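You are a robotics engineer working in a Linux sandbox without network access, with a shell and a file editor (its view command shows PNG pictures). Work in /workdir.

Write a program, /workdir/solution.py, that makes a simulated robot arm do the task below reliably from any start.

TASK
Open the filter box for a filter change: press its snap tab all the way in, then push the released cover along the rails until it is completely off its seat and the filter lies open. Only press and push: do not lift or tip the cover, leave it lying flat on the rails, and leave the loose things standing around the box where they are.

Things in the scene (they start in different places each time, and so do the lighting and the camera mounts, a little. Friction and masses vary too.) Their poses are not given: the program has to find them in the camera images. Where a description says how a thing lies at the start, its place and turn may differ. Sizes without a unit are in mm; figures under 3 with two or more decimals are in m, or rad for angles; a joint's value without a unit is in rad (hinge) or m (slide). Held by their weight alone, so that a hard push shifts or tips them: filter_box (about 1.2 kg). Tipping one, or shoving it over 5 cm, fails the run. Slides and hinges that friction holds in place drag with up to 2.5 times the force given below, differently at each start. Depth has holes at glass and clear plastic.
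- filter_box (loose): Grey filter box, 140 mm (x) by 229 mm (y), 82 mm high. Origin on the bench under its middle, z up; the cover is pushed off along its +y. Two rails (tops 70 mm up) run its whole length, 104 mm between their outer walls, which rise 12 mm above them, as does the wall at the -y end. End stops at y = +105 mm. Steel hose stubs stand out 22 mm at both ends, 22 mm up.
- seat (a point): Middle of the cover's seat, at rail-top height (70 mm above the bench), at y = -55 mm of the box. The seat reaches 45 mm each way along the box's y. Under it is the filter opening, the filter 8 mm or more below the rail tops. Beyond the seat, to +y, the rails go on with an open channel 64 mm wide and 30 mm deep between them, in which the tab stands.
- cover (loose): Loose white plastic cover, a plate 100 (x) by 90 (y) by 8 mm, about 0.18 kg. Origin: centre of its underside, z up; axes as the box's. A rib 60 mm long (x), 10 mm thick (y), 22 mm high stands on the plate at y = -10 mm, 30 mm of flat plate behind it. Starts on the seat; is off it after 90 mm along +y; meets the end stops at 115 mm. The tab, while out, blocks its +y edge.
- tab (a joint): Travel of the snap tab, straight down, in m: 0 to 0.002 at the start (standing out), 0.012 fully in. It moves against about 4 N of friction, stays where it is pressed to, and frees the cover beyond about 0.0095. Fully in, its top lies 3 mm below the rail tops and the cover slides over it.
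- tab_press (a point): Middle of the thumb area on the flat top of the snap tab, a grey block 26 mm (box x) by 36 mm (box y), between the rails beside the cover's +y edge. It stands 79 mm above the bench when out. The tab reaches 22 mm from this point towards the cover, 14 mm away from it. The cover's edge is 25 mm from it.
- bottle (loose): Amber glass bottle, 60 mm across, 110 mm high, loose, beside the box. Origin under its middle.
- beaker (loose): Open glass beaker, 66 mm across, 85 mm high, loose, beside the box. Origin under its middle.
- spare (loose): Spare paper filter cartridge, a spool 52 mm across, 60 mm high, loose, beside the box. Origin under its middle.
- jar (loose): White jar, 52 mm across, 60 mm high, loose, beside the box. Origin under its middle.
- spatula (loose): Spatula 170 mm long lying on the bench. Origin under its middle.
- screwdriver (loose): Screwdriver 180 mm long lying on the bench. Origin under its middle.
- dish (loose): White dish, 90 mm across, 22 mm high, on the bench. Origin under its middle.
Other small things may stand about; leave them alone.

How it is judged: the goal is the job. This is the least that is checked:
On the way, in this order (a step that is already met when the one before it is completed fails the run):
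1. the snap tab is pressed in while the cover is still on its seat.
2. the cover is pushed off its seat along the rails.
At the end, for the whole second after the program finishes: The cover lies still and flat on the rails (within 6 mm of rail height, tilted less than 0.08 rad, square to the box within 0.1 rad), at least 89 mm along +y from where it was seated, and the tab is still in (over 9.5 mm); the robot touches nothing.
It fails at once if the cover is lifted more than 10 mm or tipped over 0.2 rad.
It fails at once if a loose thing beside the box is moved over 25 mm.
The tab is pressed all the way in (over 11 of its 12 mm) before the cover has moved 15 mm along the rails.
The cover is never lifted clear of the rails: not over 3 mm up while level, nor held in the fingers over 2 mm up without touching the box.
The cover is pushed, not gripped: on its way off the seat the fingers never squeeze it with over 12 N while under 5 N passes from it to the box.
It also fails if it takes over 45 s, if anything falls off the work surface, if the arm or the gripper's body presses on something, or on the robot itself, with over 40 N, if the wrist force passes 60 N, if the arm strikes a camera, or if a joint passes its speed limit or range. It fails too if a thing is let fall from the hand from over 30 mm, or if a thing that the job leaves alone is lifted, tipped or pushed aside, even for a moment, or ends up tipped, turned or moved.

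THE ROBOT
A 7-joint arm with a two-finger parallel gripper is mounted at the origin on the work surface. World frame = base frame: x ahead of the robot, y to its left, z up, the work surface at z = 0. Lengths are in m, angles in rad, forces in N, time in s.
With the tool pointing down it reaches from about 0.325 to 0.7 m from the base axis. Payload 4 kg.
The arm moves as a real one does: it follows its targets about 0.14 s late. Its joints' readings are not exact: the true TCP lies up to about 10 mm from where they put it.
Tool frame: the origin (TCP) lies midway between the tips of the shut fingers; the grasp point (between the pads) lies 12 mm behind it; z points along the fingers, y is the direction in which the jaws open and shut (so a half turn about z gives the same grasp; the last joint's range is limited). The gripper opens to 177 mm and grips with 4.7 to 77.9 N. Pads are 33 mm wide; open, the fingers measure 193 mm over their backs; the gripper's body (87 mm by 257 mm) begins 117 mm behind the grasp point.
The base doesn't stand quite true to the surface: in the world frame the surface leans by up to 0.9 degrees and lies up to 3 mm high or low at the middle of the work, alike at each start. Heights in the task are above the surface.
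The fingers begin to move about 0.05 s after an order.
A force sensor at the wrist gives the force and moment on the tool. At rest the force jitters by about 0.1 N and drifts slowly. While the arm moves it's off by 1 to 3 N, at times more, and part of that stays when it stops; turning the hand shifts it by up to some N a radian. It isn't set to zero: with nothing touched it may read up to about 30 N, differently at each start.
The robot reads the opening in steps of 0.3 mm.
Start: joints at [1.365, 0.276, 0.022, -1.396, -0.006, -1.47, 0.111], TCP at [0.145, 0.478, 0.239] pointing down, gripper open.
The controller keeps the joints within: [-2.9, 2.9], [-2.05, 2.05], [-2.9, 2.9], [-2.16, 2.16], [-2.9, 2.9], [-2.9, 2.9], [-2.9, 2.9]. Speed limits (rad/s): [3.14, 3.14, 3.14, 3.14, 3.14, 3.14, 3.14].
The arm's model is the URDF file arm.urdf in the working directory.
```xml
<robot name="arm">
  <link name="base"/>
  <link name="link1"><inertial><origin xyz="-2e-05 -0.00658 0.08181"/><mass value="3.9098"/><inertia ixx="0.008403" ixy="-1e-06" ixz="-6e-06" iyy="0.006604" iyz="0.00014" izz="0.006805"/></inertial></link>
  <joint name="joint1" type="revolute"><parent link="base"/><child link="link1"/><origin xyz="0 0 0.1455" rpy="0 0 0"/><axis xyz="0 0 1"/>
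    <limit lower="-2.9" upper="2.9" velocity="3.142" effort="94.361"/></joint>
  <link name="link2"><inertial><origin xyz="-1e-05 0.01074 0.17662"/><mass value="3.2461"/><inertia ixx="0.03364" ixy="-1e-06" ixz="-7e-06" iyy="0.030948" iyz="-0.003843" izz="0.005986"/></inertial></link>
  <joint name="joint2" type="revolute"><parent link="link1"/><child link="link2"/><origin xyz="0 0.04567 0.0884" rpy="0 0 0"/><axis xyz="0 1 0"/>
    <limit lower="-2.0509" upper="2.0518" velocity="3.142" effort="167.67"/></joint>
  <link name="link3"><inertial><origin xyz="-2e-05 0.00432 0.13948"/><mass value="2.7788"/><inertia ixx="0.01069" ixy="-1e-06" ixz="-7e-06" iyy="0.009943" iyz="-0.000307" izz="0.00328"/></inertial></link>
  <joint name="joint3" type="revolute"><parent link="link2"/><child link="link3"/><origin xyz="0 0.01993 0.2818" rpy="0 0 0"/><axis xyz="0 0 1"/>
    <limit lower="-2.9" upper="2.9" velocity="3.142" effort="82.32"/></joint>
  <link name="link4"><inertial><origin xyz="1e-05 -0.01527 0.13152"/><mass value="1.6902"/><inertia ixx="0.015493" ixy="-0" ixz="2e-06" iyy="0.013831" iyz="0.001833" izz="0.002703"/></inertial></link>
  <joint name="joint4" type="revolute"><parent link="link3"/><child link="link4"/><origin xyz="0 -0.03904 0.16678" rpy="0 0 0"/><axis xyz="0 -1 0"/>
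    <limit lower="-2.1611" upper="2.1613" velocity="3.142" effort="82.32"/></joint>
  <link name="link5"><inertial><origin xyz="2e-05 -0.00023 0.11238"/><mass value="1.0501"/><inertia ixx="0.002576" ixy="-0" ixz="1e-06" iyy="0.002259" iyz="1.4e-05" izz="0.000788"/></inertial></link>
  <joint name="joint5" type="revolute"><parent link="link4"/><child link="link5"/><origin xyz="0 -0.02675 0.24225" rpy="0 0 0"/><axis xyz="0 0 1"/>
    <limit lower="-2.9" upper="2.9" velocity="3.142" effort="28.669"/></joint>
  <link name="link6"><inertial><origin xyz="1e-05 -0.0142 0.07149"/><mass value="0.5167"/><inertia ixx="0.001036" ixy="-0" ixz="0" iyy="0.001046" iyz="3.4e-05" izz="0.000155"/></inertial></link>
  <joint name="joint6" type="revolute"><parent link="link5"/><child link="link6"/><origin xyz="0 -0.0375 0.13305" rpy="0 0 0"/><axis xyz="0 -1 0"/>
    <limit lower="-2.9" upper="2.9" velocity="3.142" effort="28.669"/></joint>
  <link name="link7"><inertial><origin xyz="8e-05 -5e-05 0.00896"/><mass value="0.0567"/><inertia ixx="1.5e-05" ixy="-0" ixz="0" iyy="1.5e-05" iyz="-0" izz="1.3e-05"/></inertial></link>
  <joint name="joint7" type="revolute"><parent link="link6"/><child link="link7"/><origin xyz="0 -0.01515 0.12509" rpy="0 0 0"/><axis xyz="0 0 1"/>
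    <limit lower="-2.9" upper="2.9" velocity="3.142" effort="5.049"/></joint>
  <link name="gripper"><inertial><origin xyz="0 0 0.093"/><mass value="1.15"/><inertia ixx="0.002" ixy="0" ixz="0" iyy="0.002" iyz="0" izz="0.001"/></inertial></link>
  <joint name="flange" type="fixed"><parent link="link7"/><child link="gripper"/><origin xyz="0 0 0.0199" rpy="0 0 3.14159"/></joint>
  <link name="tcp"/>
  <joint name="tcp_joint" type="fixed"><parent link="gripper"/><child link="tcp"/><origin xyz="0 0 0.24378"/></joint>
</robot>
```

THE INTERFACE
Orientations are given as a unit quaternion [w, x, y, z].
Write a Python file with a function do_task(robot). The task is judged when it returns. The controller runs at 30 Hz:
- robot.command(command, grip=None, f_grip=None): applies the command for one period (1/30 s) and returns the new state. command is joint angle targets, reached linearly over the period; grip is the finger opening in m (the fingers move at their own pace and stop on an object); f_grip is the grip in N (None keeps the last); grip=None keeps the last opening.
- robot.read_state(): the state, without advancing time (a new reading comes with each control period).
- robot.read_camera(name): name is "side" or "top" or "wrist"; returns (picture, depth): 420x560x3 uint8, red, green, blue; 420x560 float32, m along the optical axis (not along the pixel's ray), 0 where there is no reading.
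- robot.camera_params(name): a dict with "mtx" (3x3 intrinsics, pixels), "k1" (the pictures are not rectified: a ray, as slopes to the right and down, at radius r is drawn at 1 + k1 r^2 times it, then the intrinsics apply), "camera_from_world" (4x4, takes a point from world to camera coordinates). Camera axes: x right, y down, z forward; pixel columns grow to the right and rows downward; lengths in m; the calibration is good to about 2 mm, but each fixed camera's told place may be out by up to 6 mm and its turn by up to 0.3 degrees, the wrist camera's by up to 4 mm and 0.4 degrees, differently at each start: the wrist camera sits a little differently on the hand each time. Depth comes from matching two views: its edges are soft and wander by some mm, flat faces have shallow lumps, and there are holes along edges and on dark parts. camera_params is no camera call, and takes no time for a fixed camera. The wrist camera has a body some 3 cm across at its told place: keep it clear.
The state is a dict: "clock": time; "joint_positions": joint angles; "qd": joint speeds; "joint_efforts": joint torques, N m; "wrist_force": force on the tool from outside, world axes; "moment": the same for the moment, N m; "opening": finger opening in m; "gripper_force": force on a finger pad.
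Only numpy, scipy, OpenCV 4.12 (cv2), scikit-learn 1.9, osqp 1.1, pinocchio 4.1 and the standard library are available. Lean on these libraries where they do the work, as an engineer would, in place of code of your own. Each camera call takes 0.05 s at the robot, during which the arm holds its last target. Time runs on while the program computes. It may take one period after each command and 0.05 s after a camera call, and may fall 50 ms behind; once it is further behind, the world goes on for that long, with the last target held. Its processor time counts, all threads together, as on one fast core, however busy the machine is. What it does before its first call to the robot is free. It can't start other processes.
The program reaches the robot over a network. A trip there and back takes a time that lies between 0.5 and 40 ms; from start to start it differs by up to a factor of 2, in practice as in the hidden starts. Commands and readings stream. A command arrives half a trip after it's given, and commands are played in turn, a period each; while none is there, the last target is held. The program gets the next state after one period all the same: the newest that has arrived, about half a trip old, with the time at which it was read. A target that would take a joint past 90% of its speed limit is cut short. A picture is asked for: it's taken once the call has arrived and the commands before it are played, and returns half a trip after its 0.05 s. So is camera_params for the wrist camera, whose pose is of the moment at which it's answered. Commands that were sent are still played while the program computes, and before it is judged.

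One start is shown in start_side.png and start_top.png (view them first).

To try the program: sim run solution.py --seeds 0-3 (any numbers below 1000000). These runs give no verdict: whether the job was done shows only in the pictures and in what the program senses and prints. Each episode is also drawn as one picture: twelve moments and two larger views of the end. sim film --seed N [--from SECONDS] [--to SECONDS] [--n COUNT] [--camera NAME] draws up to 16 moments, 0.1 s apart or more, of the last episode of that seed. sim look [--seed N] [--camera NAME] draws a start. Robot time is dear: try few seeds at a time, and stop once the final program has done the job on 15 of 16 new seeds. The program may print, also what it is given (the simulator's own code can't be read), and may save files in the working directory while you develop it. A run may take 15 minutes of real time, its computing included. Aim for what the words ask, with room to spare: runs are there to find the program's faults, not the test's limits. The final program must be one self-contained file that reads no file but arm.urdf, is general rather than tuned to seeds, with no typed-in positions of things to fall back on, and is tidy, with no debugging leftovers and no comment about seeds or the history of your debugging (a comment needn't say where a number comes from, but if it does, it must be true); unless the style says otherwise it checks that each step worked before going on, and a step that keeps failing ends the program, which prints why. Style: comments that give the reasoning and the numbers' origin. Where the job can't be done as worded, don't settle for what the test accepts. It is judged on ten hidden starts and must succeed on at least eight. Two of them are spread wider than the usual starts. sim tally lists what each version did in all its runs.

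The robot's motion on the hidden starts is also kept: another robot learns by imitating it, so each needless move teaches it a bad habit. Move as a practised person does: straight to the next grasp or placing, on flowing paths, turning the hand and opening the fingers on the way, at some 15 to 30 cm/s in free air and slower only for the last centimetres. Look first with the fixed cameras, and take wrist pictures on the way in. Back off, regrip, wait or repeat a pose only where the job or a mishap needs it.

View /workdir/start_side.png

View /workdir/start_top.png

```bash
cd /workdir; ls -la; cat arm.urdf | head -80; sim --help; nproc; python -V
```

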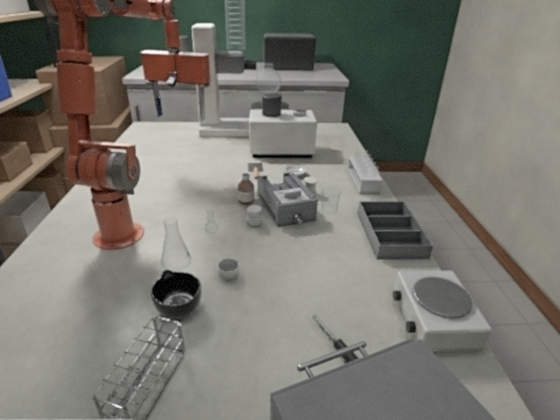

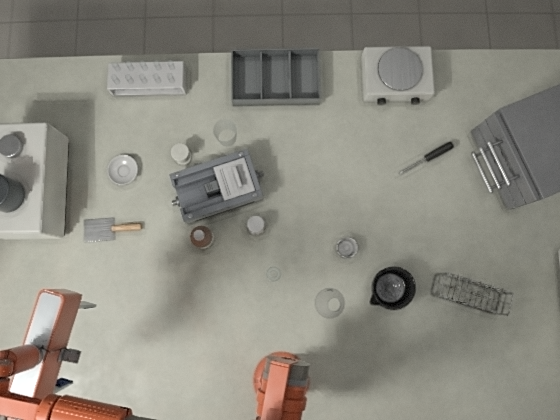

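```text
total 604
drwxr-xr-x  3 agent agent   4096 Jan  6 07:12 .
drwxr-xr-x 23 root  root    4096 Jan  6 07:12 ..
-rw-r--r--  1 agent agent   3474 Jan  1  1970 arm.urdf
drwxr-xr-x  2 agent agent   4096 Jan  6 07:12 pics
-rw-r--r--  1 agent agent 306489 Jan  1  1970 start_side.png
-rw-r--r--  1 agent agent 291441 Jan  1  1970 start_top.png
<robot name="arm">
  <link name="base"/>
  <link name="link1"><inertial><origin xyz="-2e-05 -0.00658 0.08181"/><mass value="3.9098"/><inertia ixx="0.008403" ixy="-1e-06" ixz="-6e-06" iyy="0.006604" iyz="0.00014" izz="0.006805"/></inertial></link>
  <joint name="joint1" type="revolute"><parent link="base"/><child link="link1"/><origin xyz="0 0 0.1455" rpy="0 0 0"/><axis xyz="0 0 1"/>
    <limit lower="-2.9" upper="2.9" velocity="3.142" effort="94.361"/></joint>
  <link name="link2"><inertial><origin xyz="-1e-05 0.01074 0.17662"/><mass value="3.2461"/><inertia ixx="0.03364" ixy="-1e-06" ixz="-7e-06" iyy="0.030948" iyz="-0.003843" izz="0.005986"/></inertial></link>
  <joint name="joint2" type="revolute"><parent link="link1"/><child link="link2"/><origin xyz="0 0.04567 0.0884" rpy="0 0 0"/><axis xyz="0 1 0"/>
    <limit lower="-2.0509" upper="2.0518" velocity="3.142" effort="167.67"/></joint>
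  <link name="link3"><inertial><origin xyz="-2e-05 0.00432 0.13948"/><mass value="2.7788"/><inertia ixx="0.01069" ixy="-1e-06" ixz="-7e-06" iyy="0.009943" iyz="-0.000307" izz="0.00328"/></inertial></link>
  <joint name="joint3" type="revolute"><parent link="link2"/><child link="link3"/><origin xyz="0 0.01993 0.2818" rpy="0 0 0"/><axis xyz="0 0 1"/>
    <limit lower="-2.9" upper="2.9" velocity="3.142" effort="82.32"/></joint>
  <link name="link4"><inertial><origin xyz="1e-05 -0.01527 0.13152"/><mass value="1.6902"/><inertia ixx="0.015493" ixy="-0" ixz="2e-06" iyy="0.013831" iyz="0.001833" izz="0.002703"/></inertial></link>
  <joint name="joint4" type="revolute"><parent link="link3"/><child link="link4"/><origin xyz="0 -0.03904 0.16678" rpy="0 0 0"/><axis xyz="0 -1 0"/>
    <limit lower="-2.1611" upper="2.1613" velocity="3.142" effort="82.32"/></joint>
  <link name="link5"><inertial><origin xyz="2e-05 -0.00023 0.11238"/><mass value="1.0501"/><inertia ixx="0.002576" ixy="-0" ixz="1e-06" iyy="0.002259" iyz="1.4e-05" izz="0.000788"/></inertial></link>
  <joint name="joint5" type="revolute"><parent link="link4"/><child link="link5"/><origin xyz="0 -0.02675 0.24225" rpy="0 0 0"/><axis xyz="0 0 1"/>
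    <limit lower="-2.9" upper="2.9" velocity="3.142" effort="28.669"/></joint>
  <link name="link6"><inertial><origin xyz="1e-05 -0.0142 0.07149"/><mass value="0.5167"/><inertia ixx="0.001036" ixy="-0" ixz="0" iyy="0.001046" iyz="3.4e-05" izz="0.000155"/></inertial></link>
  <joint name="joint6" type="revolute"><parent link="link5"/><child link="link6"/><origin xyz="0 -0.0375 0.13305" rpy="0 0 0"/><axis xyz="0 -1 0"/>
    <limit lower="-2.9" upper="2.9" velocity="3.142" effort="28.669"/></joint>
  <link name="link7"><inertial><origin xyz="8e-05 -5e-05 0.00896"/><mass value="0.0567"/><inertia ixx="1.5e-05" ixy="-0" ixz="0" iyy="1.5e-05" iyz="-0" izz="1.3e-05"/></inertial></link>
  <joint name="joint7" type="revolute"><parent link="link6"/><child link="link7"/><origin xyz="0 -0.01515 0.12509" rpy="0 0 0"/><axis xyz="0 0 1"/>
    <limit lower="-2.9" upper="2.9" velocity="3.142" effort="5.049"/></joint>
  <link name="gripper"><inertial><origin xyz="0 0 0.093"/><mass value="1.15"/><inertia ixx="0.002" ixy="0" ixz="0" iyy="0.002" iyz="0" izz="0.001"/></inertial></link>
  <joint name="flange" type="fixed"><parent link="link7"/><child link="gripper"/><origin xyz="0 0 0.0199" rpy="0 0 3.14159"/></joint>
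  <link name="tcp"/>
  <joint name="tcp_joint" type="fixed"><parent link="gripper"/><child link="tcp"/><origin xyz="0 0 0.24378"/></joint>
</robot>usage: sim [-h] {run,look,film,tally} ...

positional arguments:
  {run,look,film,tally}

options:
  -h, --help            show this help message and exit
4
Python 3.13.15
```

```bash
cd /workdir; sim run --help; sim look --help; sim film --help; ls pics; python -c "
import cv2
for n,(x0,y0,x1,y1) in dict(top=(150,110,290,260),side=(220,140,360,250)).items():
    im=cv2.imread(f'start_{n}.png'); print(im.shape)
    cv2.imwrite(f'/tmp/z_{n}.png',cv2.resize(im[y0:y1,x0:x1],None,fx=6,fy=6,interpolation=cv2.INTER_CUBIC))
"; python -c "import matplotlib; print(matplotlib.__version__)"
```

View /tmp/z_top.png

```text
usage: sim run [-h] [--seeds SEEDS] [--film] program

positional arguments:
  program

options:
  -h, --help     show this help message and exit
  --seeds SEEDS
  --film
usage: sim look [-h] [--seed SEED] [--camera CAMERA]

options:
  -h, --help       show this help message and exit
  --seed SEED
  --camera CAMERA
usage: sim film [-h] [--seed SEED] [--from START] [--to STOP] [--n N]
                [--camera CAMERA]

options:
  -h, --help       show this help message and exit
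  --seed SEED
  --from START
  --to STOP
  --n N
  --camera CAMERA
(420, 560, 3)
(420, 560, 3)
Traceback (most recent call last):
  File "<string>", line 1, in <module>
    import matplotlib; print(matplotlib.__version__)
    ^^^^^^^^^^^^^^^^^
ModuleNotFoundError: No module named 'matplotlib'
```

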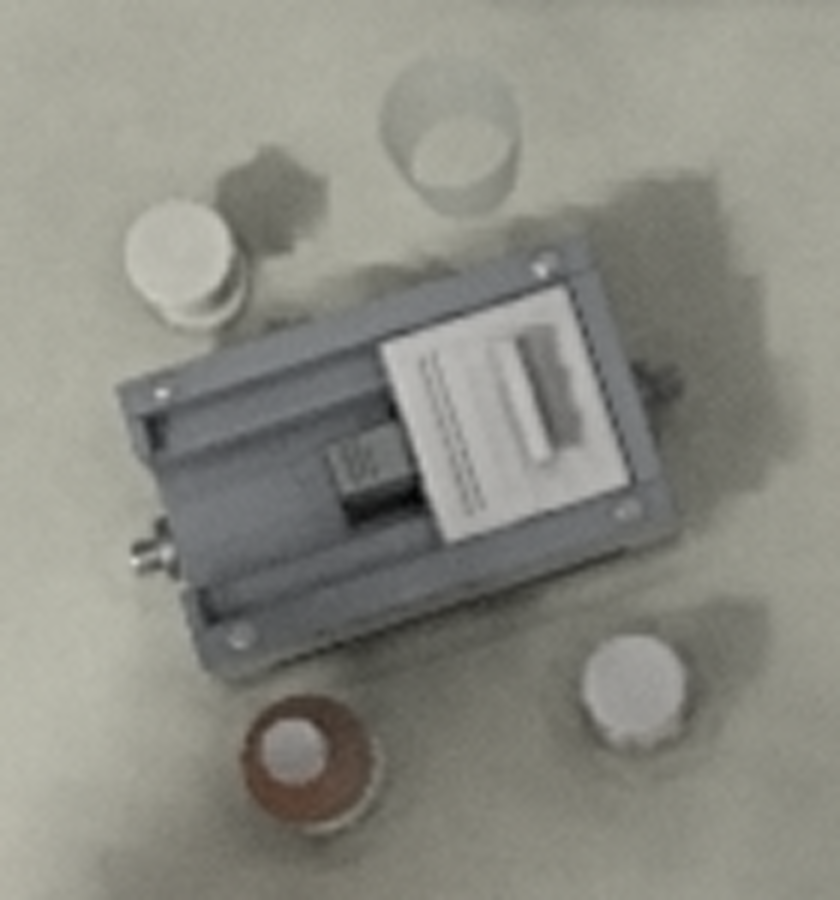

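```bash
cd /workdir; for s in 0 1 2 3 4 5 6 7 8 9 10 11; do sim look --seed $s --camera top; done; sim look --seed 0 --camera wrist; ls pics
```

```bash
cd /workdir; mkdir -p dev data; cat > dev/grab.py <<'E'
import numpy as np, pickle, time
def do_task(robot):
    d={'state':robot.read_state()}
    for n in ('top','side','wrist'):
        d[n]=(robot.read_camera(n),robot.camera_params(n))
        print(n,d[n][1])
    print(d['state'], robot.read_state()['clock'])
    pickle.dump(d,open(f'data/g_{time.time_ns()}.pkl','wb'))
E
time sim run dev/grab.py --seeds 0-3; ls data
```

```text
picture: /workdir/pics/look_1.png
picture: /workdir/pics/look_2.png
picture: /workdir/pics/look_3.png
picture: /workdir/pics/look_4.png
picture: /workdir/pics/look_5.png
picture: /workdir/pics/look_6.png
picture: /workdir/pics/look_7.png
picture: /workdir/pics/look_8.png
picture: /workdir/pics/look_9.png
picture: /workdir/pics/look_10.png
picture: /workdir/pics/look_11.png
picture: /workdir/pics/look_12.png
picture: /workdir/pics/look_13.png
look_1.png
look_10.png
look_11.png
look_12.png
look_13.png
look_2.png
look_3.png
look_4.png
look_5.png
look_6.png
look_7.png
look_8.png
look_9.png
```

```text
seed 0: ran (1.57 s)
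  peaks (forces smoothed over 0.04 s; joint_speed as a share of its limit): {'wrist_N': 0.13, 'joint_speed': 0.0}
  printed:
    top {'mtx': array([[530.82898213,   0.        , 273.21797613],
           [  0.        , 530.82898213, 196.63995626],
           [  0.        ,   0.        ,   1.        ]]), 'k1': -0.06240722855356915, 'camera_from_world': array([[-0.00729578, -0.99995637,  0.00583406, -0.00312203],
           [-0.98837308,  0.00632494, -0.15191662,  0.50286858],
           [ 0.15187309, -0.00687458, -0.9883761 ,  1.4405821 ],
           [ 0.        ,  0.        ,  0.        ,  1.        ]])}
    side {'mtx': array([[374.42530044,   0.        , 273.8031221 ],
           [  0.        , 374.42530044, 206.54085765],
           [  0.        ,   0.        ,   1.        ]]), 'k1': -0.032993953653195844, 'camera_from_world': array([[ 0.99921508, -0.03949438,  0.00306735, -0.49939796],
           [-0.01738842, -0.50686602, -0.86184945,  0.07092992],
           [ 0.03559295,  0.86111964, -0.50715492,  1.16357235],
           [ 0.        ,  0.        ,  0.        ,  1.        ]])}
    wrist {'mtx': array([[370.4549326 ,   0.        , 279.59532709],
           [  0.        , 370.4549326 , 208.21931039],
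           [  0.        ,   0.        ,   1.        ]]), 'k1': -0.006893923337623257, 'camera_from_world': array([[ 0.95870822, -0.2843611 , -0.00416072,  0.01196737],
           [-0.27598608, -0.93380379,  0.22768874,  0.45712127],
           [-0.06863112, -0.21713876, -0.97372508,  0.57901983],
           [ 0.        ,  0.        ,  0.        ,  1.        ]])}
    {'clock': 0.0, 'joint_positions': array([ 1.36673021,  0.27982786,  0.02614465, -1.39633631, -0.00400296,
           -1.46786351,  0.11144438]), 'qd': array([-0.00031065, -0.0007559 , -0.00062675,  0.00032077,  0.00114142,
            0.0024024 ,  0.00031332]), 'joint_efforts': array([ -0.25853207, -21.52439772,  -0.7663687 ,  15.42423279,
            -1.01114392,   0.06263957,   0.07090453]), 'wrist_force': array([  6.93348877,  13.54948917, -22.7096396 ]), 'moment': array([ 0.34517738, -0.43280903, -0.15466797]), 'gripper_force': 0.0, 'opening': 0.177408} 0.2583
seed 1: ran (1.56 s)
  peaks (forces smoothed over 0.04 s; joint_speed as a share of its limit): {'wrist_N': 0.13, 'joint_speed': 0.0}
  printed:
    top {'mtx': array([[530.82898213,   0.        , 273.21797613],
           [  0.        , 530.82898213, 196.63995626],
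           [  0.        ,   0.        ,   1.        ]]), 'k1': -0.06240722855356915, 'camera_from_world': array([[-1.99397647e-02, -9.99801179e-01, -8.75517339e-05,
             1.96054453e-02],
           [-9.87155726e-01,  1.97014505e-02, -1.58541559e-01,
             4.98386499e-01],
           [ 1.58511763e-01, -3.07485419e-03, -9.87352301e-01,
             1.46081052e+00],
           [ 0.00000000e+00,  0.00000000e+00,  0.00000000e+00,
             1.00000000e+00]])}
    side {'mtx': array([[374.42530044,   0.        , 273.8031221 ],
           [  0.        , 374.42530044, 206.54085765],
           [  0.        ,   0.        ,   1.        ]]), 'k1': -0.032993953653195844, 'camera_from_world': array([[ 0.99792382, -0.05744369, -0.02912499, -0.49388416],
           [-0.0546951 , -0.51708887, -0.85418238,  0.09264954],
           [ 0.03400718,  0.85400194, -0.51915719,  1.1602856 ],
           [ 0.        ,  0.        ,  0.        ,  1.        ]])}
    wrist {'mtx': array([[370.4549326 ,   0.        , 279.59532709],
           [  0.        , 370.4549326 , 208.21931039],
           [  0.        ,   0.        ,   1.        ]]), 'k1': -0.006893923337623257, 'camera_from_world': array([[ 0.95870425, -0.28437458, -0.0041547 ,  0.01196452],
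           [-0.27600031, -0.93379888,  0.22769165,  0.45711799],
           [-0.06862937, -0.21714225, -0.97372442,  0.57902269],
           [ 0.        ,  0.        ,  0.        ,  1.        ]])}
    {'clock': 0.0, 'joint_positions': array([ 1.36673178,  0.2798293 ,  0.02614245, -1.39633787, -0.00400252,
           -1.46785935,  0.11144127]), 'qd': array([-9.22718379e-05, -2.01291983e-04,  2.22245721e-03,  1.61270518e-03,
            1.32887975e-03,  1.26882826e-03,  7.41165041e-04]), 'joint_efforts': array([ -0.24979288, -21.45936987,  -0.73510744,  15.50164119,
            -0.95321792,   0.08761483,   0.06988637]), 'wrist_force': array([  2.07944206, -12.75789663,  -5.85169159]), 'moment': array([-0.14601213,  0.03388539, -0.14129583]), 'gripper_force': 0.0, 'opening': 0.177408} 0.25
seed 2: ran (1.57 s)
  peaks (forces smoothed over 0.04 s; joint_speed as a share of its limit): {'wrist_N': 0.13, 'joint_speed': 0.0}
  printed:
    top {'mtx': array([[530.82898213,   0.        , 273.21797613],
           [  0.        , 530.82898213, 196.63995626],
           [  0.        ,   0.        ,   1.        ]]), 'k1': -0.06240722855356915, 'camera_from_world': array([[ 0.01458505, -0.99953522,  0.02676983, -0.01359557],
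           [-0.98767457, -0.01857436, -0.15541535,  0.50674678],
           [ 0.15584034, -0.02417314, -0.98748643,  1.46573955],
           [ 0.        ,  0.        ,  0.        ,  1.        ]])}
    side {'mtx': array([[374.42530044,   0.        , 273.8031221 ],
           [  0.        , 374.42530044, 206.54085765],
           [  0.        ,   0.        ,   1.        ]]), 'k1': -0.032993953653195844, 'camera_from_world': array([[ 0.99864794, -0.05145928,  0.00736467, -0.50909396],
           [-0.02160398, -0.53970291, -0.8415783 ,  0.06751406],
           [ 0.04728175,  0.84028133, -0.54008493,  1.1633641 ],
           [ 0.        ,  0.        ,  0.        ,  1.        ]])}
    wrist {'mtx': array([[370.4549326 ,   0.        , 279.59532709],
           [  0.        , 370.4549326 , 208.21931039],
           [  0.        ,   0.        ,   1.        ]]), 'k1': -0.006893923337623257, 'camera_from_world': array([[ 0.95870569, -0.28436969, -0.00415698,  0.01195883],
           [-0.27599515, -0.93380074,  0.22769024,  0.45711391],
           [-0.06862999, -0.21714063, -0.97372474,  0.57902769],
           [ 0.        ,  0.        ,  0.        ,  1.        ]])}
    {'clock': 0.0, 'joint_positions': array([ 1.36673389,  0.27982935,  0.02614347, -1.39633646, -0.00400422,
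           -1.46785809,  0.11144232]), 'qd': array([ 0.00211368,  0.00039455,  0.00150501, -0.00076796,  0.00114453,
            0.00050683,  0.00027953]), 'joint_efforts': array([-2.59705200e-01, -2.15190581e+01, -8.32296723e-01,  1.54235235e+01,
           -9.93328840e-01,  6.70529224e-02,  5.66615119e-04]), 'wrist_force': array([ -0.51640244,  -4.99246539, -19.44642439]), 'moment': array([ 0.15081029,  0.27871503, -0.07679587]), 'gripper_force': 0.0, 'opening': 0.177408} 0.2583
seed 3: ran (1.58 s)
  peaks (forces smoothed over 0.04 s; joint_speed as a share of its limit): {'wrist_N': 0.13, 'joint_speed': 0.0}
  printed:
    top {'mtx': array([[530.82898213,   0.        , 273.21797613],
           [  0.        , 530.82898213, 196.63995626],
           [  0.        ,   0.        ,   1.        ]]), 'k1': -0.06240722855356915, 'camera_from_world': array([[ 2.32092155e-02, -9.99730544e-01,  4.14648880e-04,
             7.20178960e-03],
           [-9.91081331e-01, -2.30628562e-02, -1.31247474e-01,
             4.83573887e-01],
           [ 1.31221671e-01,  2.63520013e-03, -9.91349549e-01,
             1.47674865e+00],
           [ 0.00000000e+00,  0.00000000e+00,  0.00000000e+00,
             1.00000000e+00]])}
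    side {'mtx': array([[374.42530044,   0.        , 273.8031221 ],
           [  0.        , 374.42530044, 206.54085765],
           [  0.        ,   0.        ,   1.        ]]), 'k1': -0.032993953653195844, 'camera_from_world': array([[ 0.99886317, -0.04748275,  0.00421335, -0.48630256],
           [-0.02073424, -0.51235311, -0.85852454,  0.07727853],
           [ 0.04292382,  0.85746118, -0.51275517,  1.14103321],
           [ 0.        ,  0.        ,  0.        ,  1.        ]])}
    wrist {'mtx': array([[370.4549326 ,   0.        , 279.59532709],
           [  0.        , 370.4549326 , 208.21931039],
           [  0.        ,   0.        ,   1.        ]]), 'k1': -0.006893923337623257, 'camera_from_world': array([[ 0.95870822, -0.2843611 , -0.00416072,  0.01196499],
           [-0.27598608, -0.93380379,  0.22768874,  0.45711968],
           [-0.06863112, -0.21713876, -0.97372508,  0.5790206 ],
           [ 0.        ,  0.        ,  0.        ,  1.        ]])}
    {'clock': 0.0, 'joint_positions': array([ 1.36673237,  0.27982907,  0.0261419 , -1.39633664, -0.0040004 ,
           -1.46786018,  0.11144281]), 'qd': array([ 1.33414731e-03,  6.89292207e-04,  3.15339871e-04, -4.20248694e-04,
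            4.21006241e-04, -7.73401405e-04,  8.47840807e-05]), 'joint_efforts': array([ -0.19368497, -21.49128892,  -0.79834639,  15.36413661,
            -0.99501945,   0.10479673,   0.08345796]), 'wrist_force': array([ 6.34702454, -0.11818234,  0.41174329]), 'moment': array([-0.00075817, -0.08621984, -0.05103218]), 'gripper_force': 0.0, 'opening': 0.177408} 0.2667
4 run
g_1799219598724834816.pkl
g_1799219598733719839.pkl
g_1799219598736590863.pkl
g_1799219598755634601.pkl

real	0m3.899s
user	0m0.026s
sys	0m0.004s
```

```bash
cd /workdir; python -c "
import cv2,numpy as np
ims=[cv2.imread(f'pics/look_{i}.png') for i in range(1,13)]
print(ims[0].shape)
ims=[cv2.resize(i,(560,420)) for i in ims]
cv2.imwrite('/tmp/m.png',np.vstack([np.hstack(ims[i:i+3]) for i in range(0,12,3)]))
"
```

View /tmp/m.png

View /workdir/pics/look_13.png

```text
(420, 560, 3)
```

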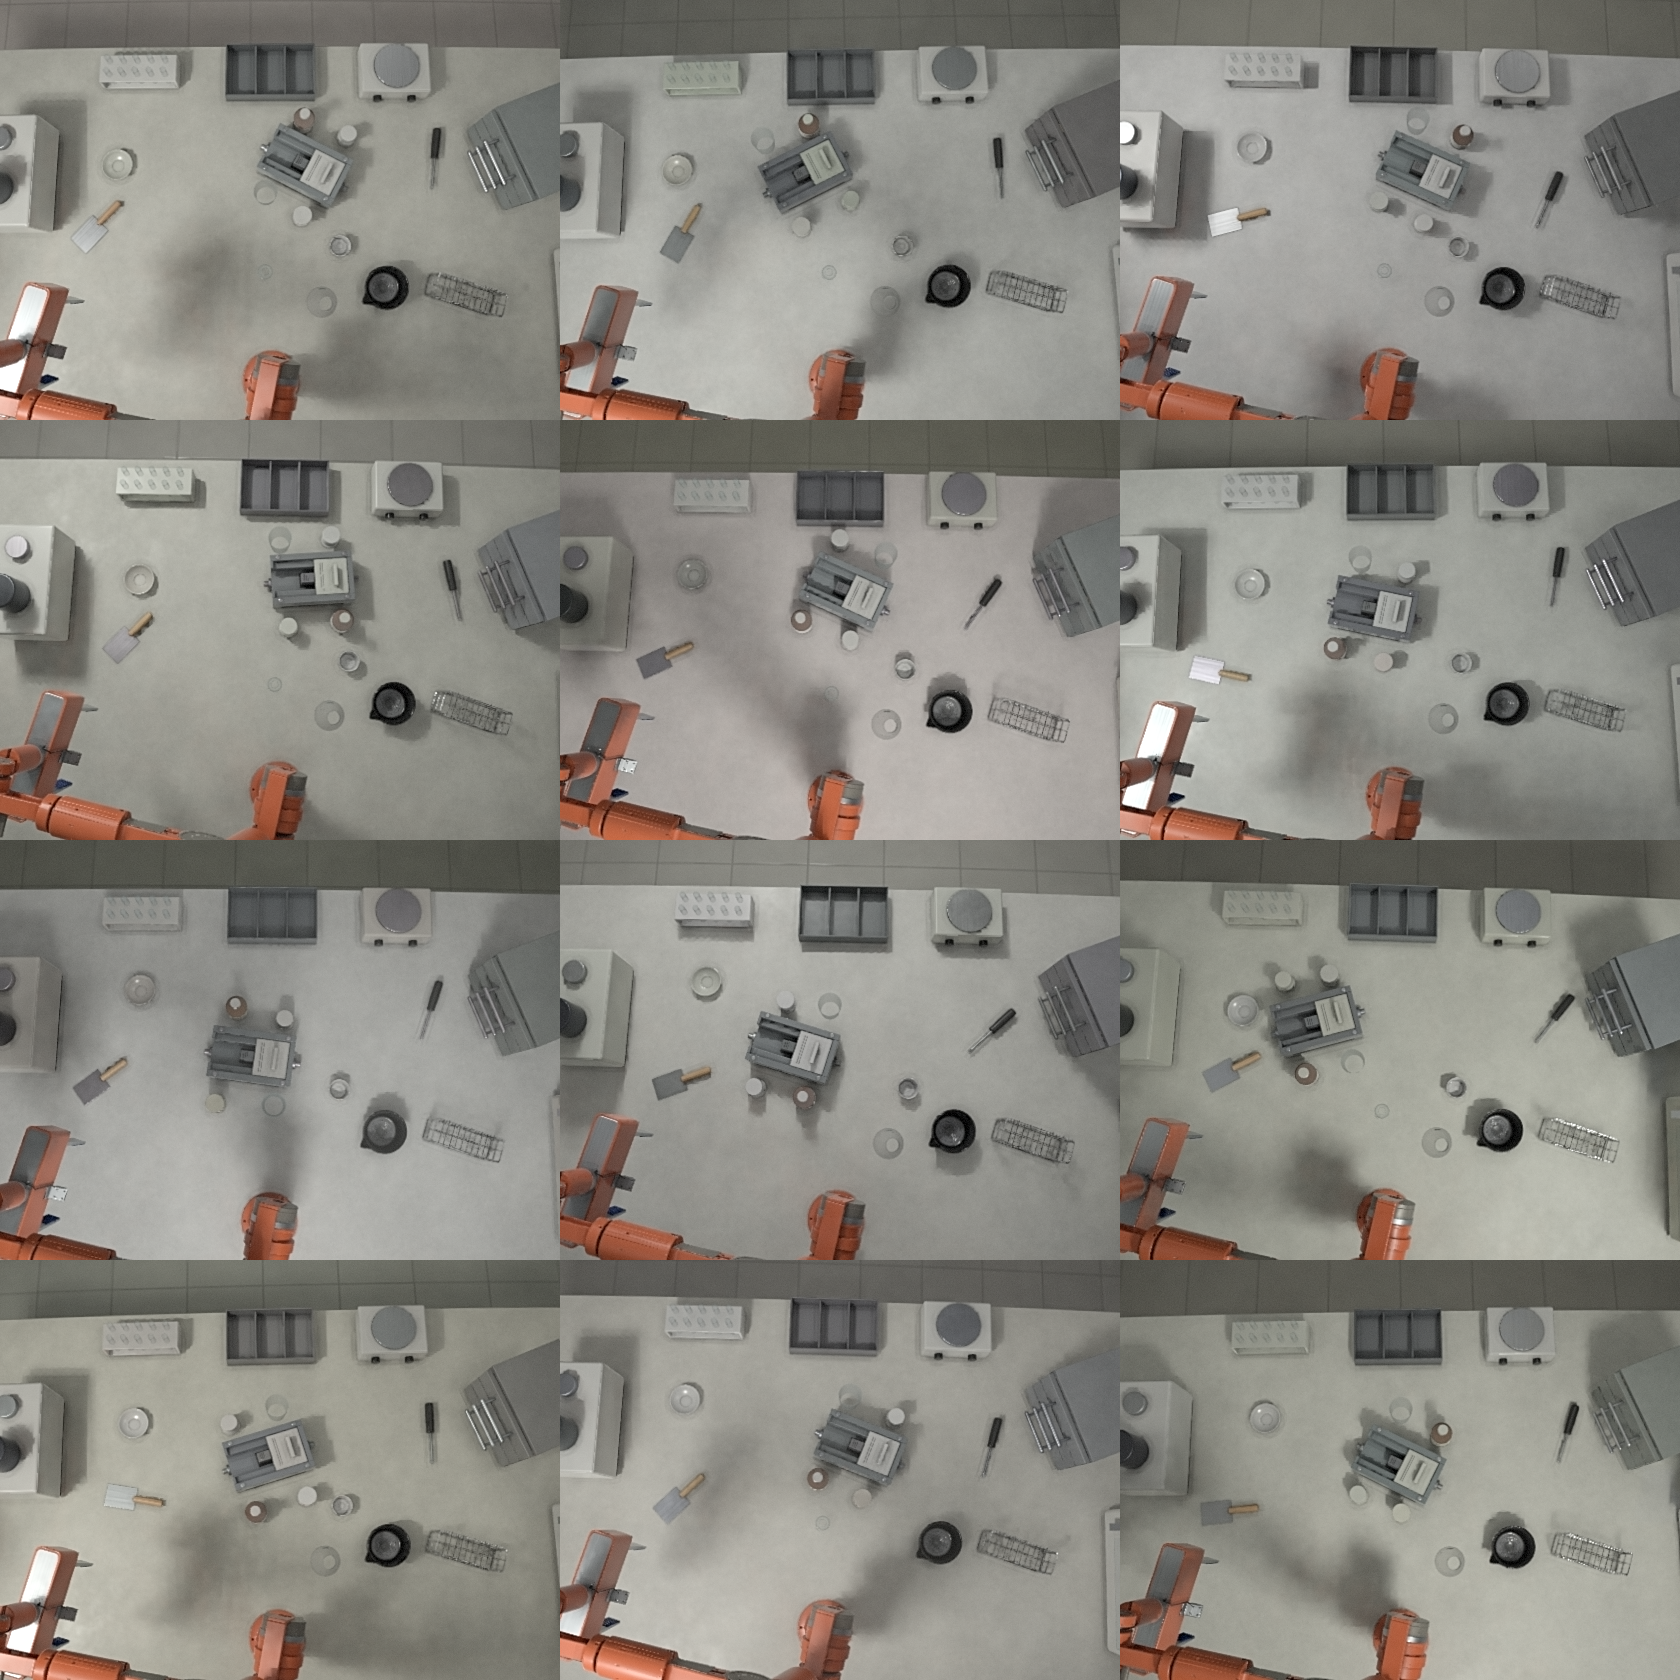

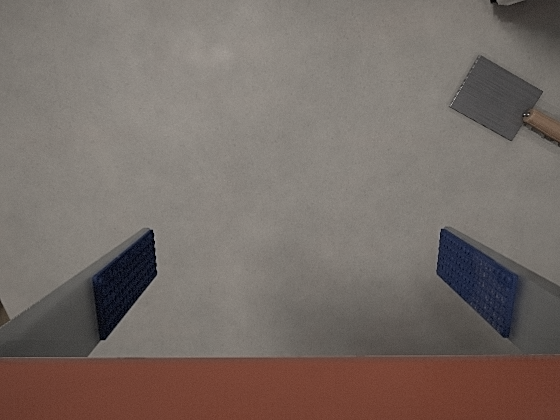

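```bash
cd /workdir; cat > dev/common.py <<'E'
import numpy as np, cv2, pickle, glob, pinocchio as pin
def cloud(depth,p):
    K=p['mtx'];v,u=np.mgrid[:420,:560]
    r=cv2.undistortPoints(np.stack([u,v],-1).reshape(-1,1,2).astype(float),K,np.array([p['k1'],0,0,0])).reshape(420,560,2)
    c=np.dstack([r*depth[...,None],depth]);T=np.linalg.inv(p['camera_from_world'])
    return c@T[:3,:3].T+T[:3,3]
def col(z,lo,hi,bad=None):
    im=cv2.applyColorMap(np.clip((z-lo)/(hi-lo)*255,0,255).astype(np.uint8),cv2.COLORMAP_TURBO)
    if bad is not None: im[bad]=0
    return im
M=pin.buildModelFromUrdf('arm.urdf');D=M.createData();F=M.getFrameId('tcp')
def fk(q):
    pin.framesForwardKinematics(M,D,np.array(q));return D.oMf[F].homogeneous.copy()
np.set_printoptions(precision=4,suppress=True,linewidth=150)
E
cat > /tmp/a.py <<'E'
import sys;sys.path.insert(0,'dev')
from common import *
rows=[]
for f in sorted(glob.glob('data/g_*'))[:3]:
    d=pickle.load(open(f,'rb'));(im,dep),p=d['top'];P=cloud(dep,p)
    s=np.s_[90:250,190:380]
    rows.append(cv2.resize(np.hstack([im[s][...,::-1],col(P[...,2],-.01,.12,dep==0)[s]]),None,fx=3,fy=3,interpolation=cv2.INTER_NEAREST))
cv2.imwrite('/tmp/m.png',np.vstack(rows))
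T=fk(d['state']['joint_positions']);print(T)
(im,dep),p=d['wrist']
print(np.linalg.inv(T)@np.linalg.inv(p['camera_from_world']))
P=cloud(dep,p);Pt=(P-T[:3,3])@T[:3,:3]
cv2.imwrite('/tmp/w.png',np.hstack([im[...,::-1],col(dep,.05,.5,dep==0)]))
print(dep[dep>0].min())
E
python /tmp/a.py
```

View /tmp/m.png

View /tmp/w.png

```text
[[ 0.2859  0.9583 -0.0036  0.1422]
 [ 0.9583 -0.2859 -0.0017  0.4802]
 [-0.0027 -0.003  -1.      0.2362]
 [ 0.      0.      0.      1.    ]]
[[ 0.0016 -0.9743 -0.2251  0.0755]
 [ 1.      0.0018 -0.0008 -0.0106]
 [ 0.0012 -0.2251  0.9743 -0.2238]
 [ 0.      0.      0.      1.    ]]
0.06615629
```

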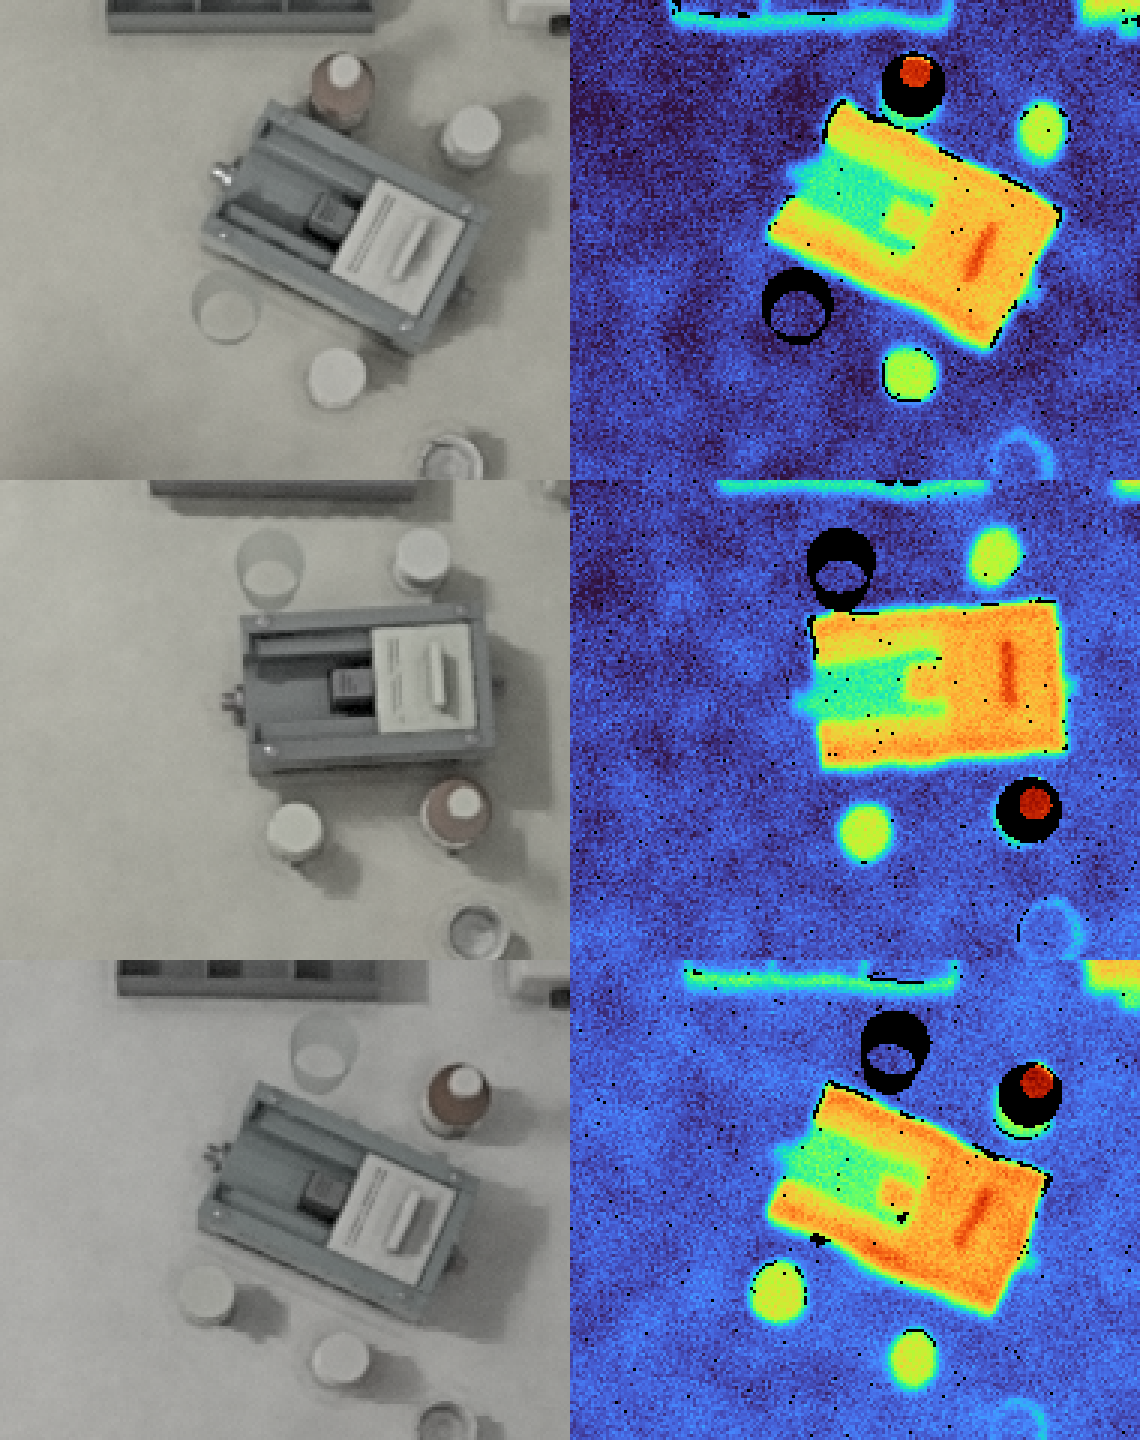

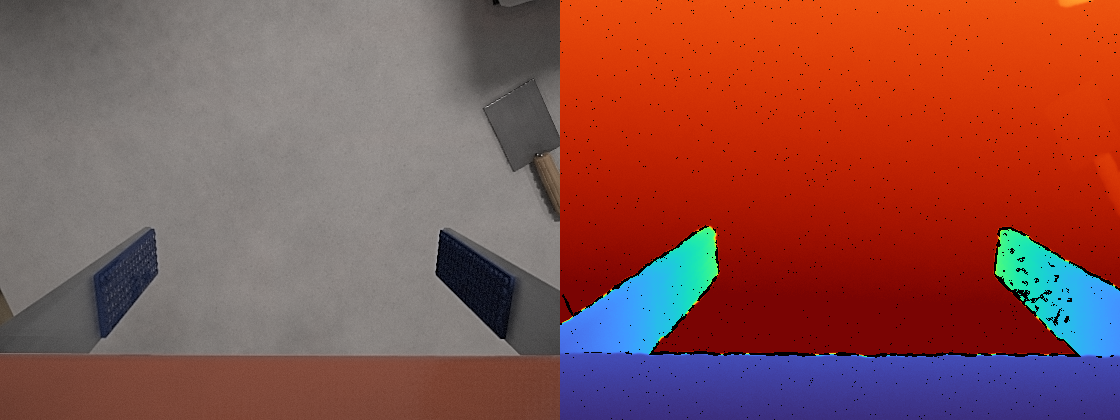

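```bash
cd /workdir; cat > solution.py <<'E'
"""Open the filter box."""
from dataclasses import dataclass, replace

import cv2
import numpy as np
import pinocchio as pin
from scipy.interpolate import BSpline
from scipy.optimize import least_squares
from scipy.spatial.transform import Rotation

MM = 1e-3
DT = 1 / 30
UP = np.array([0.0, 0.0, 1.0])

TAB_Y = 15 * MM
TAB_OUT_Z = 79 * MM


class Abort(Exception):
    pass


def blocks(rows):
    a = np.array(rows, float).reshape(-1, 3, 2) * MM
    return a.mean(2), (a[..., 1] - a[..., 0]) / 2


HOUSING = [(-70, 70, -114.5, 114.5, -50, 40),
           (32, 70, -114.5, 114.5, 0, 70), (-70, -32, -114.5, 114.5, 0, 70),
           (52, 70, -114.5, 114.5, 0, 82), (-70, -52, -114.5, 114.5, 0, 82),
           (-70, 70, -114.5, -102, 0, 82),
           (32, 70, 105, 114.5, 0, 82), (-70, -32, 105, 114.5, 0, 82),
           (-70, 70, -114.5, -10, 0, 62)]
TAB = [(-13, 13, -7, 29, 0, 78)]
COVER = [(-50, 50, -100, -10, 70, 78), (-30, 30, -70, -60, 70, 100)]
CENTRES, HALVES = blocks(HOUSING + TAB + COVER)


def surface_distance(p, slide=0.0):
    centres = CENTRES.copy()
    centres[-2:, 1] += slide
    d = np.abs(p.T[:, None, :] - centres.T[:, :, None]) - HALVES.T[:, :, None]
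    out = np.maximum(d, 0)
    dist = np.sqrt((out * out).sum(0)) + np.minimum(d.max(0), 0)
    return np.minimum(dist.min(0), p[:, 2])


def model_height(xy):
    inside = (np.abs(xy[..., None, :] - CENTRES[:, :2]) <= HALVES[:, :2]).all(-1)
    return (inside * (CENTRES[:, 2] + HALVES[:, 2])).max(-1)


@dataclass
class Frame:
    R: np.ndarray
    origin: np.ndarray

    def to_world(self, p):
        return np.asarray(p) @ self.R.T + self.origin

    def to_local(self, p):
        return (np.asarray(p) - self.origin) @ self.R

    @property
    def yaw(self):
        return np.arctan2(self.R[1, 0], self.R[0, 0])


def turn(yaw):
    return Rotation.from_rotvec(yaw * UP).as_matrix()


class Camera:
    def __init__(self, params, step):
        self.step = step
        v, u = np.mgrid[0:420:step, 0:560:step]
        pixels = np.stack([u, v], -1).reshape(-1, 1, 2).astype(float)
        slopes = cv2.undistortPoints(pixels, params["mtx"], np.array([params["k1"], 0, 0, 0]))
        self.rays = np.c_[slopes.reshape(-1, 2), np.ones(u.size)]
        self.pose = np.linalg.inv(params["camera_from_world"])

    def points(self, depth):
        d = depth[::self.step, ::self.step].ravel()
        return (self.rays * d[:, None])[d > 0] @ self.pose[:3, :3].T + self.pose[:3, 3]


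def fit_bench(points):
    p = points[np.abs(points[:, 2]) < 0.03][::5]
    A = np.c_[p[:, :2], np.ones(len(p))]
    keep = np.ones(len(p), bool)
    for band in (12 * MM, 8 * MM, 6 * MM, 6 * MM):
        plane = np.linalg.lstsq(A[keep], p[keep, 2], rcond=None)[0]
        keep = np.abs(A @ plane - p[:, 2]) < band
    normal = np.array([-plane[0], -plane[1], 1.0])
    R = Rotation.align_vectors([normal / np.linalg.norm(normal)], [UP])[0].as_matrix()
    return Frame(R, plane[2] * UP)


def search_box(points):
    cell = 6 * MM
    low, high = np.array([0.15, -0.55]), np.array([0.90, 0.55])
    points = points[((points[:, :2] > low) & (points[:, :2] < high)).all(1)]
    bench = fit_bench(points)
    p = bench.to_local(points)
    shape = np.ceil((high - low) / cell).astype(int)
    index = np.ravel_multi_index(((p[:, :2] - low) / cell).astype(int).T, shape, mode="clip")
    count = np.bincount(index, minlength=shape.prod())
    total = np.bincount(index, np.clip(p[:, 2], 0, 0.15), minlength=shape.prod())
    height = (total / np.maximum(count, 1)).reshape(shape).astype(np.float32)

    n = 25
    grid = np.stack(np.mgrid[-n:n + 1, -n:n + 1], -1) * cell
    upright = model_height(grid).astype(np.float32)
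    best = (-1.0,)
    for degrees in range(0, 360, 6):
        template = cv2.warpAffine(upright, cv2.getRotationMatrix2D((n, n), degrees, 1), upright.shape)
        _, score, _, (j, i) = cv2.minMaxLoc(cv2.matchTemplate(height, template, cv2.TM_CCOEFF_NORMED))
        best = max(best, (score, degrees, i, j))
    score, degrees, i, j = best
    xy = low + (np.array([i, j]) + n + 0.5) * cell
    return Frame(bench.R @ turn(np.radians(degrees)), bench.to_world([*xy, 0])), score


def fit_box(points, guess, slide=None, count=1500):
    p = guess.to_local(points)
    p = p[(np.abs(p[:, 0]) < 0.09) & (np.abs(p[:, 1]) < 0.135) & (p[:, 2] > 0.03) & (p[:, 2] < 0.115)]
    p = p[np.random.default_rng(0).permutation(len(p))[:count]]

    def residual(x):
        c, s = np.cos(x[3]), np.sin(x[3])
        return surface_distance((p - x[:3]) @ [[c, -s, 0], [s, c, 0], [0, 0, 1]], *x[4:])

    x0 = [0, 0, 0, 0] + ([] if slide is None else [slide])
    fit = least_squares(residual, x0, loss="soft_l1", f_scale=2 * MM, x_scale=[1, 1, 1, 10, 1][:len(x0)], ftol=1e-3, gtol=None, max_nfev=15)
    box = Frame(guess.R @ turn(fit.x[3]), guess.to_world(fit.x[:3]))
    return box, fit
E
cat > /tmp/a.py <<'E'
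import sys,time;sys.path[:0]=['dev','.']
from common import *
import solution as S
def draw(im,p,box,slide=0,k=4,T=None):
    im=cv2.resize(im[...,::-1],None,fx=k,fy=k,interpolation=cv2.INTER_CUBIC)
    T=p['camera_from_world'] if T is None else T
    for i,(c,h) in enumerate(zip(S.CENTRES,S.HALVES)):
        if i in(0,1,2,8):continue
        q=c+h*np.array([[1,1,1],[1,-1,1],[-1,-1,1],[-1,1,1]])
        if i>=len(S.CENTRES)-2:q[:,1]+=slide
        w=box.to_world(q)@T[:3,:3].T+T[:3,3]
        uv=cv2.projectPoints(w,np.zeros(3),np.zeros(3),p['mtx'],np.array([p['k1'],0,0,0]))[0]
        cv2.polylines(im,[(((uv+.5)*k-.5)*16).astype(np.int32)],True,(0,0,255),1,cv2.LINE_AA,4)
    return im
if __name__=='__main__':
  rows=[]
  for f in sorted(glob.glob('data/g_*')):
    d=pickle.load(open(f,'rb'));(im,dep),p=d['top']
    t=time.process_time();P=S.Camera(p,1).points(dep);t1=time.process_time();b,s=S.search_box(P);t2=time.process_time();b2,fit=S.fit_box(P,b);t3=time.process_time()
    print(s,b.origin,b.yaw,b.R[:,2],fit.x,fit.nfev,np.median(abs(fit.fun)),t1-t,t2-t1,t3-t2)
    rows.append(draw(im,p,b2)[400:960,760:1500])
  cv2.imwrite('/tmp/m.png',np.vstack([np.hstack(rows[:2]),np.hstack(rows[2:])]))
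E
cp /tmp/a.py dev/viz.py; OMP_NUM_THREADS=1 python dev/viz.py
```

View /tmp/m.png

```text
0.8478174209594727 [ 0.591  -0.097  -0.0022] -0.5236080549737594 [0.0057 0.0034 1.    ] [-0.0013  0.0018  0.      0.0318] 6 0.00210413730402648 0.04329846999999998 0.03310404099999997 0.045351421
0.862273097038269 [ 0.591  -0.091   0.0014] 0.10469801499556931 [0.0049 0.0082 1.    ] [ 0.0028  0.0013 -0.0004 -0.0137] 5 0.0021358093528072997 0.025210519000000042 0.028907903999999984 0.03664420199999996
0.8594127297401428 [ 0.585  -0.085   0.0049] -0.4188773154461428 [0.0011 0.0043 1.    ] [-0.0005 -0.0012  0.0001  0.0168] 5 0.002196318486175306 0.02435738799999998 0.02866762300000003 0.03698175400000003
0.8701199889183044 [0.573  0.089  0.0005] 0.4188886127860285 [ 0.007  -0.0002  1.    ] [-0.0023  0.0001  0.0002  0.0412] 4 0.0021924616713855268 0.02481596900000005 0.028603413000000022 0.030699436000000024
```

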